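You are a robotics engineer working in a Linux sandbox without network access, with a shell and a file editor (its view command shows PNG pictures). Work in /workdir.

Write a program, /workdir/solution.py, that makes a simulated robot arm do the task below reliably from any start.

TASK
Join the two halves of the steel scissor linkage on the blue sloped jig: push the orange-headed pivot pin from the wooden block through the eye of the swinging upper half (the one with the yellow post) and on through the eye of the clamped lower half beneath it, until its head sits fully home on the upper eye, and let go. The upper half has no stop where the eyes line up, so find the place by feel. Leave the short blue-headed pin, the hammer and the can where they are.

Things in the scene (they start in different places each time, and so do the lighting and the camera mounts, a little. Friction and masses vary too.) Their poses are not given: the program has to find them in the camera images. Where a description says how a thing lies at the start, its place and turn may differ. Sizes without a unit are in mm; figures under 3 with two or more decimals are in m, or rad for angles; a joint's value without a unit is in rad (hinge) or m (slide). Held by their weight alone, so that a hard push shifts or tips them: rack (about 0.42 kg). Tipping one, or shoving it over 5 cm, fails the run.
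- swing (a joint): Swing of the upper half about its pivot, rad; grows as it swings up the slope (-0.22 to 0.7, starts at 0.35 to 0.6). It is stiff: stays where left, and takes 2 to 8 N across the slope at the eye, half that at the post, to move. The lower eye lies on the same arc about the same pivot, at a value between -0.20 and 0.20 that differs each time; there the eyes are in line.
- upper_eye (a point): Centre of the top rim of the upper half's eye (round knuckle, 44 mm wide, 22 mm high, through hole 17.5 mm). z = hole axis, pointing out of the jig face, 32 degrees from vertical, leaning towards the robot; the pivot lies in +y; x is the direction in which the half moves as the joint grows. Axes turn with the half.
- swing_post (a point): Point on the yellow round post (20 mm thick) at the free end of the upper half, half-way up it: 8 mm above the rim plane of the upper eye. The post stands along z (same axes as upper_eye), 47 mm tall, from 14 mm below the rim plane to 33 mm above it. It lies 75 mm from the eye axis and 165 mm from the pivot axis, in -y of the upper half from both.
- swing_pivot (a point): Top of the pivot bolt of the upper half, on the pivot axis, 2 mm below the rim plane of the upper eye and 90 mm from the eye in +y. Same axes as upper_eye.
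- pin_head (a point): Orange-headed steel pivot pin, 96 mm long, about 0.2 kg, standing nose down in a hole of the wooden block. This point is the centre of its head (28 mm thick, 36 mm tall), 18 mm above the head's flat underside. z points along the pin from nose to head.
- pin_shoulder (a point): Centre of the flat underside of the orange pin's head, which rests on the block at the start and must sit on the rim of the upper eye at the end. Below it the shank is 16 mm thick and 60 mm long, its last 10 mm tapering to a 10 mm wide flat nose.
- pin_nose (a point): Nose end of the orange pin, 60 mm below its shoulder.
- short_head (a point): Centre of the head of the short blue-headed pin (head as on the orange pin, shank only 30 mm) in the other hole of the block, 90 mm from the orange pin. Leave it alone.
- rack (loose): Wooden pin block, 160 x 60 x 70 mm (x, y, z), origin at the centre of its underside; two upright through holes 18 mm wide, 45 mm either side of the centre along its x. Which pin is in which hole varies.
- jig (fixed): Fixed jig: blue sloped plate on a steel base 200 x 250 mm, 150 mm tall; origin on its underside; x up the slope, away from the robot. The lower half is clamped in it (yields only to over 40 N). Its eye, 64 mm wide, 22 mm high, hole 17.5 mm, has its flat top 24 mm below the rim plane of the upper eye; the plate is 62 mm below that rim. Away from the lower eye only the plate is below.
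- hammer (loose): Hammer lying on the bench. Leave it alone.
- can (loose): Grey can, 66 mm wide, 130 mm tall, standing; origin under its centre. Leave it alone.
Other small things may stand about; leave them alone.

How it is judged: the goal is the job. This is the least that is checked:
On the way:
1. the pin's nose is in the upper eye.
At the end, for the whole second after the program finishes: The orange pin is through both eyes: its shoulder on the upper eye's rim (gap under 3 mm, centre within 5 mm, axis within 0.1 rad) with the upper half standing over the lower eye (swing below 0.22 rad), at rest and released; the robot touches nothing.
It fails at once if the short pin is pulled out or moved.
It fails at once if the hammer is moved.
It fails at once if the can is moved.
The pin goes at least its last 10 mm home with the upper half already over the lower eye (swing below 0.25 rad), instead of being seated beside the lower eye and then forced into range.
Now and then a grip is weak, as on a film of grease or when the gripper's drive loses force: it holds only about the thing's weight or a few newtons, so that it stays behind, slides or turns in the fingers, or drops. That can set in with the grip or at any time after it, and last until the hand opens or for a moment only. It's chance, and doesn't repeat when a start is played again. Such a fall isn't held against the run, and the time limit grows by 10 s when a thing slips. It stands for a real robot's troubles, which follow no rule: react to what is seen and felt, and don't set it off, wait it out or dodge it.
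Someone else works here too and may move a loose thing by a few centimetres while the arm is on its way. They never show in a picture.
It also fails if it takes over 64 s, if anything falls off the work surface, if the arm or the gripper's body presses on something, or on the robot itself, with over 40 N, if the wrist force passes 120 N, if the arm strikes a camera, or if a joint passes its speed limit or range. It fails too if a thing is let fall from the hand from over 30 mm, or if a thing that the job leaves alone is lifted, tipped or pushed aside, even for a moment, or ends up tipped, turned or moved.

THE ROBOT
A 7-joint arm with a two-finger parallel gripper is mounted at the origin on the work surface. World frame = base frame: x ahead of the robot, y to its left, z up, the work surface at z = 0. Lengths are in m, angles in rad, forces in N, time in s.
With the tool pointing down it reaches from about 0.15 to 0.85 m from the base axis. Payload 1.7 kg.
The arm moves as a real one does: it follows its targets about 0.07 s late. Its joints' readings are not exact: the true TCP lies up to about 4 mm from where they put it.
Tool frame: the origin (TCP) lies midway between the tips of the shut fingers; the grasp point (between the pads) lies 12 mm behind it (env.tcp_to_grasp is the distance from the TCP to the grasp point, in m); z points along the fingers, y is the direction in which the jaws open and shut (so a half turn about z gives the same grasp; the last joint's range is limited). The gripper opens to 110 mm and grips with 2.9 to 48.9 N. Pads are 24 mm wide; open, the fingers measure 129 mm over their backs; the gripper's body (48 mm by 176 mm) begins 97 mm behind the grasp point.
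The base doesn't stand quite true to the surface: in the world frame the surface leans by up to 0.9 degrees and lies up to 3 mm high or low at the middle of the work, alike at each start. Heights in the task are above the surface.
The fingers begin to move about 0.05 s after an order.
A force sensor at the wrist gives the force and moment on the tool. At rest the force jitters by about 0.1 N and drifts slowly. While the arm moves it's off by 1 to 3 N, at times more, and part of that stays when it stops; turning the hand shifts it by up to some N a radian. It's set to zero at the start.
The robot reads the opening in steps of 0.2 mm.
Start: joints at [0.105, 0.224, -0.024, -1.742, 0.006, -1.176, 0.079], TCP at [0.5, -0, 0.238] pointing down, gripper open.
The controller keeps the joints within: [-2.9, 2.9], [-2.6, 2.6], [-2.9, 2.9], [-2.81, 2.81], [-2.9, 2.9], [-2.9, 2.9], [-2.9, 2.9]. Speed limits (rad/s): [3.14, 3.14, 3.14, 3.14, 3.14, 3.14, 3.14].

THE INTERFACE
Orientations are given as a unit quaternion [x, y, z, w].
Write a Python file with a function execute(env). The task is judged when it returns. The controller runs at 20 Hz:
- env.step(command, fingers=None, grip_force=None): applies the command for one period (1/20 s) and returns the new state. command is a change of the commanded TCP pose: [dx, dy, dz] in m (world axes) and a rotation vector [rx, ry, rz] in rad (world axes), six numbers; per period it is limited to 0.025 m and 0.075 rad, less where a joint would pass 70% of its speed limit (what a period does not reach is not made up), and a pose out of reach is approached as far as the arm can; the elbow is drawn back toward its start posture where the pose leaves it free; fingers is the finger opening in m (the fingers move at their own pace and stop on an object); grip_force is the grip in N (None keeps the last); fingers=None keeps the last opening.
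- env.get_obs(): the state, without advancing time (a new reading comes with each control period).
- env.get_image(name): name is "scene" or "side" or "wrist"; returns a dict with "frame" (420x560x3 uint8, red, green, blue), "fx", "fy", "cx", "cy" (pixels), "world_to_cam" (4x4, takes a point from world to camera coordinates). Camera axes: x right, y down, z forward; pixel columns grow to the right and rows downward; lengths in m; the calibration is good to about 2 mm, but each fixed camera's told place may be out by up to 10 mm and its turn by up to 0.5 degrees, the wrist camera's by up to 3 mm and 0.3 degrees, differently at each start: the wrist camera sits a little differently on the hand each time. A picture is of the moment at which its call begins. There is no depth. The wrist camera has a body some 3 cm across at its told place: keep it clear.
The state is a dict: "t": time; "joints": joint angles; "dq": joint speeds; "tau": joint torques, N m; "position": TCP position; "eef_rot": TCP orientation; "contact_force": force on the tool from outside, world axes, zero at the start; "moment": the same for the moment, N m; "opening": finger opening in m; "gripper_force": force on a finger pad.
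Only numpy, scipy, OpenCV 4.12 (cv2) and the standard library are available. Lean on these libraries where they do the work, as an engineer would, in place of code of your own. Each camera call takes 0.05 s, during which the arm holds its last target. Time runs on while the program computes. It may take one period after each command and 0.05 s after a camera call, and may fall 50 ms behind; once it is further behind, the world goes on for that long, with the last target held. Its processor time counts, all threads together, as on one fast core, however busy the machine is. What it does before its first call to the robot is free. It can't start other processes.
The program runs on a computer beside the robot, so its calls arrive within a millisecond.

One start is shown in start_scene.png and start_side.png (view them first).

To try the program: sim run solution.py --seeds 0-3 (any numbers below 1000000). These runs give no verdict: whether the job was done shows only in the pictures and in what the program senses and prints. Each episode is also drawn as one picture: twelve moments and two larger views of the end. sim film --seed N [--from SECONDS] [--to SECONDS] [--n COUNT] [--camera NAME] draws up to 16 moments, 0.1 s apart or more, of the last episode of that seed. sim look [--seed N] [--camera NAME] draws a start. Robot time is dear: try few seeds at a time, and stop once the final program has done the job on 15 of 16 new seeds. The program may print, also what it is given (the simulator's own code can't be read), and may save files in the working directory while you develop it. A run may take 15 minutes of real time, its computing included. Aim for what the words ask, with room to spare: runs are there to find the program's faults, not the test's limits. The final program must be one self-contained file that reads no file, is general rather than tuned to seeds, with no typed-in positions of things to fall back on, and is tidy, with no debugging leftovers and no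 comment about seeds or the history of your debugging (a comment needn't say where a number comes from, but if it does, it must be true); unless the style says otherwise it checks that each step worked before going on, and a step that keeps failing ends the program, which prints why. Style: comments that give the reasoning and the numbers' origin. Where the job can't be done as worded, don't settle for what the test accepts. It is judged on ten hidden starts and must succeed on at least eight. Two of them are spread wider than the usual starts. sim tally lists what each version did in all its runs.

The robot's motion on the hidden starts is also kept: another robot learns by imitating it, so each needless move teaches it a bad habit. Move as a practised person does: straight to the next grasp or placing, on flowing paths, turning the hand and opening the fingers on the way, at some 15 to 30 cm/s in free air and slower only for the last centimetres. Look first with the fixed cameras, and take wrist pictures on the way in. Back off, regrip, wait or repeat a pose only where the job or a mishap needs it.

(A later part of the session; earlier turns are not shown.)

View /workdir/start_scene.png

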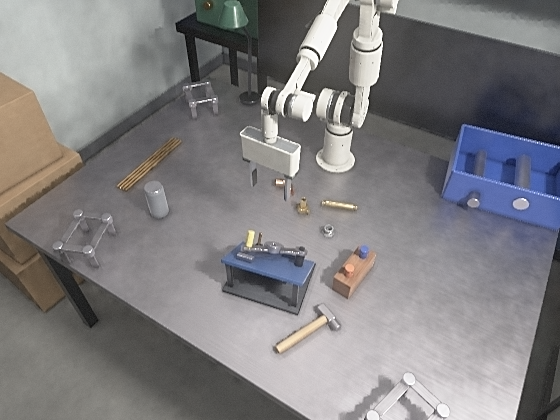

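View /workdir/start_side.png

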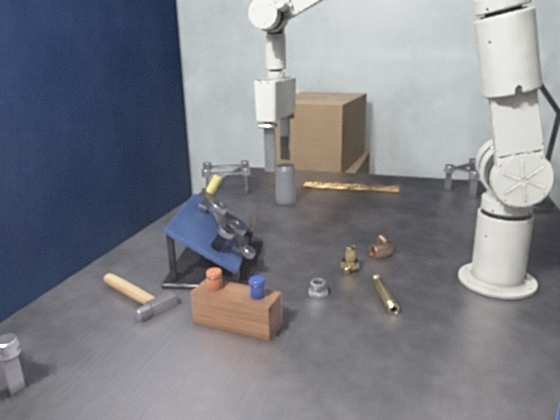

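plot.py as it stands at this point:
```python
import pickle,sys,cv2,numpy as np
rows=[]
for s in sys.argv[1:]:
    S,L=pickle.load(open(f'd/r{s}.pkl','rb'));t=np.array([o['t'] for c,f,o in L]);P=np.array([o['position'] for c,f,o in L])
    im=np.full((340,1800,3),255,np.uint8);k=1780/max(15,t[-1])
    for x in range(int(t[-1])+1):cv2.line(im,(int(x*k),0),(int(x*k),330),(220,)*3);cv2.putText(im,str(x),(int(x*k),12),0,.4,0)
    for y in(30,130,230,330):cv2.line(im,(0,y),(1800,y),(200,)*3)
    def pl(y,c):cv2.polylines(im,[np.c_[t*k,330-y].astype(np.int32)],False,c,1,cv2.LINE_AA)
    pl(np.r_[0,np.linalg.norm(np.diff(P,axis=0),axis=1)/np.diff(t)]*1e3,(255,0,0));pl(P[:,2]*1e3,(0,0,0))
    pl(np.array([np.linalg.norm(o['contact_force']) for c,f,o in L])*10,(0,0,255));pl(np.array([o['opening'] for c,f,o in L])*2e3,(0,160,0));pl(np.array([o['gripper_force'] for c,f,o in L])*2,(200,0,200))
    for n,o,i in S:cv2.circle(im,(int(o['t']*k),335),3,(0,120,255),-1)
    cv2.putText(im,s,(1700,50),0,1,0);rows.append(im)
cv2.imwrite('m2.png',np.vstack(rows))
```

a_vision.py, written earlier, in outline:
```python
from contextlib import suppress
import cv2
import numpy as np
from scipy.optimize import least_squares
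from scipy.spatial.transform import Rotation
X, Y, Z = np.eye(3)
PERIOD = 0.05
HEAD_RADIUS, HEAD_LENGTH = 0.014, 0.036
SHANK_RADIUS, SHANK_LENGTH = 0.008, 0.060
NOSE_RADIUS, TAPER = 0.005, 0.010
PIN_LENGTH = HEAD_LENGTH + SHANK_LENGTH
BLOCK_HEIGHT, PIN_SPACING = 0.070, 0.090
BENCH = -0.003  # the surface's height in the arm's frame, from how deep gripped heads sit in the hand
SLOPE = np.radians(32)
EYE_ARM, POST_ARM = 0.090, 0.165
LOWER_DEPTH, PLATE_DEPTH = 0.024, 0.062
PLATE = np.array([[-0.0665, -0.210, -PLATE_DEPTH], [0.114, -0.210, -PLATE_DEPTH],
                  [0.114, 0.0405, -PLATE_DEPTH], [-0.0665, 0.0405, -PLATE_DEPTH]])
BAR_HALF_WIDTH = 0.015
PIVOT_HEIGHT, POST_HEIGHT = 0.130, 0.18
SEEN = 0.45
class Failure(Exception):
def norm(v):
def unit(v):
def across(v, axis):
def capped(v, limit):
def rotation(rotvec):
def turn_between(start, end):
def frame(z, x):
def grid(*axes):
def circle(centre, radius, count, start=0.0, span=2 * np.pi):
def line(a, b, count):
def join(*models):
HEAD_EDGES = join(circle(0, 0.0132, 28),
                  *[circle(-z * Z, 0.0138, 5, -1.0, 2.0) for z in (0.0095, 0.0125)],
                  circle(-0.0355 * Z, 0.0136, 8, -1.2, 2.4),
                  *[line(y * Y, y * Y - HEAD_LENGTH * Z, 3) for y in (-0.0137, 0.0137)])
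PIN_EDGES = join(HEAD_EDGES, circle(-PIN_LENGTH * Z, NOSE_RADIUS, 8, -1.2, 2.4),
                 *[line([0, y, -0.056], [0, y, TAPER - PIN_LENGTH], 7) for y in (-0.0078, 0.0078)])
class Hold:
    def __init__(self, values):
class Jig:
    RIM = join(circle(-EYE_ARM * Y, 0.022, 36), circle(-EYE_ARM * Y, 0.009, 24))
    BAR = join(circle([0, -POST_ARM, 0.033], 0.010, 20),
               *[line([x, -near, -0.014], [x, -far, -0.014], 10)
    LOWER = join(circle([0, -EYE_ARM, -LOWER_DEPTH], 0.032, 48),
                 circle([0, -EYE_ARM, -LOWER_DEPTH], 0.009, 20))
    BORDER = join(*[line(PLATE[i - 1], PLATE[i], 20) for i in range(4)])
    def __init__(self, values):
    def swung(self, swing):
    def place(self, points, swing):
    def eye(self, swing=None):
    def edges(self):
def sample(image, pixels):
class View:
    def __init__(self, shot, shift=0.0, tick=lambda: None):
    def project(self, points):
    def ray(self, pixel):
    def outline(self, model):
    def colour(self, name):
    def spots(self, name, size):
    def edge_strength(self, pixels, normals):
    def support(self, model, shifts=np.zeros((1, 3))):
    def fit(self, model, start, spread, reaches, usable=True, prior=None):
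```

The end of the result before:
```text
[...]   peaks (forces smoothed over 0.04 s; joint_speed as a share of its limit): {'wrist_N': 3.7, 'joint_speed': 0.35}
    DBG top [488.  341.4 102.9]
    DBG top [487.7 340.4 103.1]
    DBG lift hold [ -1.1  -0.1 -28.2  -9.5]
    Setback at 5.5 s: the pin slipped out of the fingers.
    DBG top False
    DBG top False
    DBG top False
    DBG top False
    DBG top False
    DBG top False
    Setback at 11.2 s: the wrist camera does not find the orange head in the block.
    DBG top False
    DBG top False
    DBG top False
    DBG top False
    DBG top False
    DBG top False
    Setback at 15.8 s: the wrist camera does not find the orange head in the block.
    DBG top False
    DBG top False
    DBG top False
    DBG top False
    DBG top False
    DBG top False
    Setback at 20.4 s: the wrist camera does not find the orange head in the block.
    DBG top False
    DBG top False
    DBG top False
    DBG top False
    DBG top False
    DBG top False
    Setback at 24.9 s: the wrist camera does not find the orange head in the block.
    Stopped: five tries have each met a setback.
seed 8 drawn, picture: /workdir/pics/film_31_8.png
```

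```bash
cd /workdir; python3 plot.py 1004 1009 1010 9; python3 -c "
import pickle,numpy as np,cv2
from a_vision import *
np.set_printoptions(precision=1,suppress=True)
for c,f,o in pickle.load(open('d/r1009.pkl','rb'))[1]:
  if 3<o['t']<3.9 or 5.3<o['t']<6: print(round(o['t'],2),o['position']*1e3,round(o['opening']*1e3,1),round(o['gripper_force'],1),o['contact_force'])
j=Jig(np.array([ 512.5, -109.5,  131.4, -218.8,    4.3,   10.1,  416.3,  168.5])/1e3)
for c,f,o in pickle.load(open('d/r1010.pkl','rb'))[1][::3]:
  if 7<o['t']: print(round(o['t'],2),(o['position']+Rotation.from_quat(o['eef_rot']).apply([-.0018,0,.0675])-j.eye())@j.axes*1e3,o['contact_force']@j.axes)
S=pickle.load(open('d/r1008.pkl','rb'))[0]
cv2.imwrite('m.png',np.hstack([S[k][2]['frame'][:,:,::-1] for k in(6,7,8)]))
for k in(0,7):print([(round(float(a),3),b*1e3) for a,b,c in triangulate_spots([View(S[k][2]),View(S[k+1][2])],'orange')[:5]])
for i in range(12):
  S=pickle.load(open(f'd/r{i}.pkl','rb'))[0];print([round(float(a),3) for a,b,c in triangulate_spots([View(S[0][2]),View(S[1][2])],'orange')[:4]])
"
```

View /workdir/m2.png

View /workdir/m.png

```text
3.05 [524.8 291.9  73.3] 27.2 45.0 [-0.8 -0.8  2.2]
3.1 [524.8 291.9  73.3] 27.2 45.0 [-1.2 -0.8  0.4]
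3.15 [524.8 291.9  73.3] 27.2 45.0 [-1.1 -0.8 -1. ]
3.2 [524.8 291.9  73.6] 27.2 38.4 [ 0.3 -0.3 -2.6]
3.25 [524.1 291.6  74.8] 27.4 33.7 [ 1.3  0.7 -4.2]
3.3 [523.9 291.8  77.6] 27.4 33.1 [ 1.2  0.4 -3.2]
3.35 [524.  291.8  81.1] 27.4 33.1 [-0.5 -0.8 -0.9]
3.4 [524.3 291.8  83.6] 27.4 33.1 [-0.6 -1.1 -1.5]
3.45 [524.6 291.8  84.3] 27.4 33.1 [-0.7 -0.5 -2. ]
3.5 [525. 292.  84.] 27.4 33.1 [-1.  -0.7 -1.6]
3.55 [525.4 292.3  83.1] 27.4 33.1 [-0.6 -1.  -2.3]
3.6 [525.5 292.3  81.7] 27.4 33.1 [-0.8 -0.5 -1.8]
3.65 [525.3 292.2  80.1] 27.4 33.1 [-0.5  0.  -2.4]
3.7 [525.2 292.   78.4] 27.4 33.1 [-0.9 -1.6 -2.5]
3.75 [525.1 292.   76.9] 27.4 33.1 [-1.1 -1.  -2.8]
3.8 [525.2 291.9  75.7] 27.4 33.1 [-1.  -1.1  2.8]
3.85 [525.3 291.8  75.1] 27.4 33.1 [-1.4 -1.6  3. ]
5.35 [524.9 292.7  73.5] 27.2 45.0 [-0.2 -0.5 -0.7]
5.4 [524.9 292.7  73.5] 27.2 45.0 [-0.5 -0.7 -0.1]
5.45 [524.9 292.7  73.5] 27.2 45.0 [-0.6 -0.7 -0.1]
5.5 [524.8 292.7  73.6] 27.2 45.0 [-0.9 -0.3 -2.8]
5.55 [524.2 292.3  74.5] 27.4 34.3 [-0.  -0.5 -2.8]
5.6 [523.9 292.2  77.2] 27.4 32.6 [-0.3 -1.  -2.5]
5.65 [524.3 292.4  80.6] 27.4 32.4 [-1.1 -0.9 -2.1]
5.7 [525.  292.8  83.2] 27.4 32.4 [-0.5 -1.9 -1.7]
5.75 [525.3 293.   83.9] 27.4 32.4 [-0.8 -1.1 -1.9]
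5.8 [525.4 293.1  83.7] 27.4 32.4 [-1.3 -1.4 -1.5]
5.85 [525.5 293.1  82.8] 27.4 32.4 [-1.6 -0.8 -2. ]
5.9 [525.5 293.1  81.4] 27.4 32.4 [-1.2 -0.9 -1.8]
5.95 [525.5 293.1  79.8] 27.4 32.4 [-1.2 -0.7 -1.8]
7.05 [3.7 5.2 4.9] [-0.4  0.8 -2.1]
7.2 [5.3 4.5 3.5] [-0.5  0.3 -2.5]
7.35 [4.7 4.6 1.2] [-0.4  0.5 -1.7]
7.5 [ 4.7  4.  -0.1] [-2.3  1.  15.3]
7.65 [ 4.8  3.8 -0.4] [-2.7  0.9 18.3]
7.8 [ 4.6  4.6 -0.2] [-1.3  0.1 12.2]
7.95 [4.3 4.5 0. ] [0.8 0.8 7. ]
8.1 [4.5 3.6 0. ] [0.9 2.8 7.4]
8.25 [ 4.1  2.8 -0. ] [0.2 3.3 7.8]
8.4 [4.3 2.7 0. ] [-0.9  3.2  6.3]
8.55 [4.5 3.  0. ] [-2.5  2.3  6.8]
8.7 [4.5 3.4 0. ] [-3.8  0.9  8.5]
8.85 [4.8 4.3 0.2] [-5.1 -0.6  5. ]
9.0 [5.7 5.7 0.4] [-2.4 -0.8  2.2]
9.15 [6.8 8.  0.5] [-0.2  0.6 -1.3]
9.3 [6.7 8.6 0.5] [-0.7 -0.3 -0.1]
9.45 [6.7 8.6 0.4] [-0.6 -0.4  0.9]
9.6 [5.9 9.4 0.4] [ 0.5 -0.2  0.5]
9.75 [5.3 9.7 0.4] [ 1.7 -0.4  1.7]
9.9 [3.5 9.8 0.4] [2.2 0.6 2.7]
10.05 [1.7 9.3 0.4] [2.1 0.8 3.4]
10.2 [-0.1  8.2  0.4] [2.4 1.2 4.5]
10.35 [-1.5  6.9  0.3] [2.  2.  4.6]
10.5 [-2.1  5.8  0.3] [1.4 3.  5. ]
10.65 [-3.1  4.6  0.3] [0.7 3.9 6. ]
10.8 [-4.1  3.3  0.3] [0.4 3.4 3.7]
10.95 [-3.8  0.4  0.4] [-0.7  1.2 -1.9]
11.1 [-3.3  0.2  0.1] [-2.4  0.9  2. ]
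11.25 [-2.1 -0.6  0. ] [-3.7  1.5  3.6]
11.4 [-1.2 -1.3  0.1] [-4.6  2.1  5.3]
11.55 [ 0.8 -1.9  0.2] [-4.   2.3  4.3]
11.7 [ 4.  -2.2  0.3] [-2.1  0.5  0.4]
11.85 [ 5.6 -2.1  0.3] [-3.4  0.1  2.9]
12.0 [ 6.8 -1.8  0.3] [-2.8 -0.3  1.5]
12.15 [ 9.3 -0.7  0.3] [-2.  -0.1  2.4]
12.3 [ 9.3 -0.7  0.3] [-3.2 -1.   4. ]
12.45 [ 9.7 -0.3  0.3] [-2.8 -1.3  3.2]
12.6 [10.9  1.3  0.3] [-2.9 -1.8  4.5]
12.75 [11.2  2.2  0.2] [-3.8 -3.3  7.2]
12.9 [12.7  4.5  0.3] [-0.9 -1.2  2. ]
13.05 [13.   7.3  0.3] [-0.4 -1.2  1.1]
13.2 [11.9  9.6  0.3] [ 0.3 -0.8  1.2]
13.35 [10.6 11.1  0.4] [ 0.6 -0.7  1. ]
13.5 [ 9.2 12.2  0.4] [ 1.5 -0.5  1.7]
13.65 [ 7.8 13.   0.4] [ 1.7 -0.8  2.1]
13.8 [ 6.3 13.6  0.4] [ 2.1 -0.7  2.5]
13.95 [ 4.6 13.9  0.4] [2.4 0.  3.4]
14.1 [ 3.  14.   0.4] [ 3.  -0.   3.8]
14.25 [ 1.3 14.1  0.4] [ 3.2 -0.4  4.1]
14.4 [-0.1 14.3  0.4] [ 2.5 -0.1  4.6]
14.55 [-1.4 13.9  0.4] [ 2.7 -0.2  4.3]
14.7 [-2.8 13.   0.4] [2.5 0.8 4.1]
14.85 [-4.1 12.   0.4] [2.3 1.5 4.4]
15.0 [-5.1 10.9  0.4] [1.8 2.4 4.9]
15.15 [-5.8  9.8  0.4] [1.7 3.2 4.4]
[(0.067, array([498.1, 330.2,  96.5])), (0.054, array([489.9, 332.8,  73.3])), (0.045, array([529.3, 346.4, 108.4])), (0.042, array([465. , 322.5,  58. ])), (0.039, array([ 272.6, -102.3,   13. ]))]
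[(0.078, array([473.2,  85.8,  13.4])), (0.052, array([277.9, -72.8,  16.3])), (0.045, array([463.8,  84.8, -21.1])), (0.034, array([485.4,  38.3, 248.5])), (0.03, array([ 458. , -619.8,  459.5]))]
[0.058, 0.041, 0.036, 0.036]
[0.074, 0.072, 0.048, 0.044]
[0.061, 0.053, 0.045, 0.043]
[0.062, 0.047, 0.039, 0.037]
[0.075, 0.068, 0.06, 0.05]
[0.085, 0.049, 0.047, 0.046]
[0.058, 0.056, 0.044, 0.038]
[0.06, 0.053, 0.048, 0.043]
[0.067, 0.054, 0.045, 0.042]
[0.074, 0.069, 0.041, 0.035]
[0.062, 0.057, 0.051, 0.045]
[0.075, 0.073, 0.055, 0.051]
```

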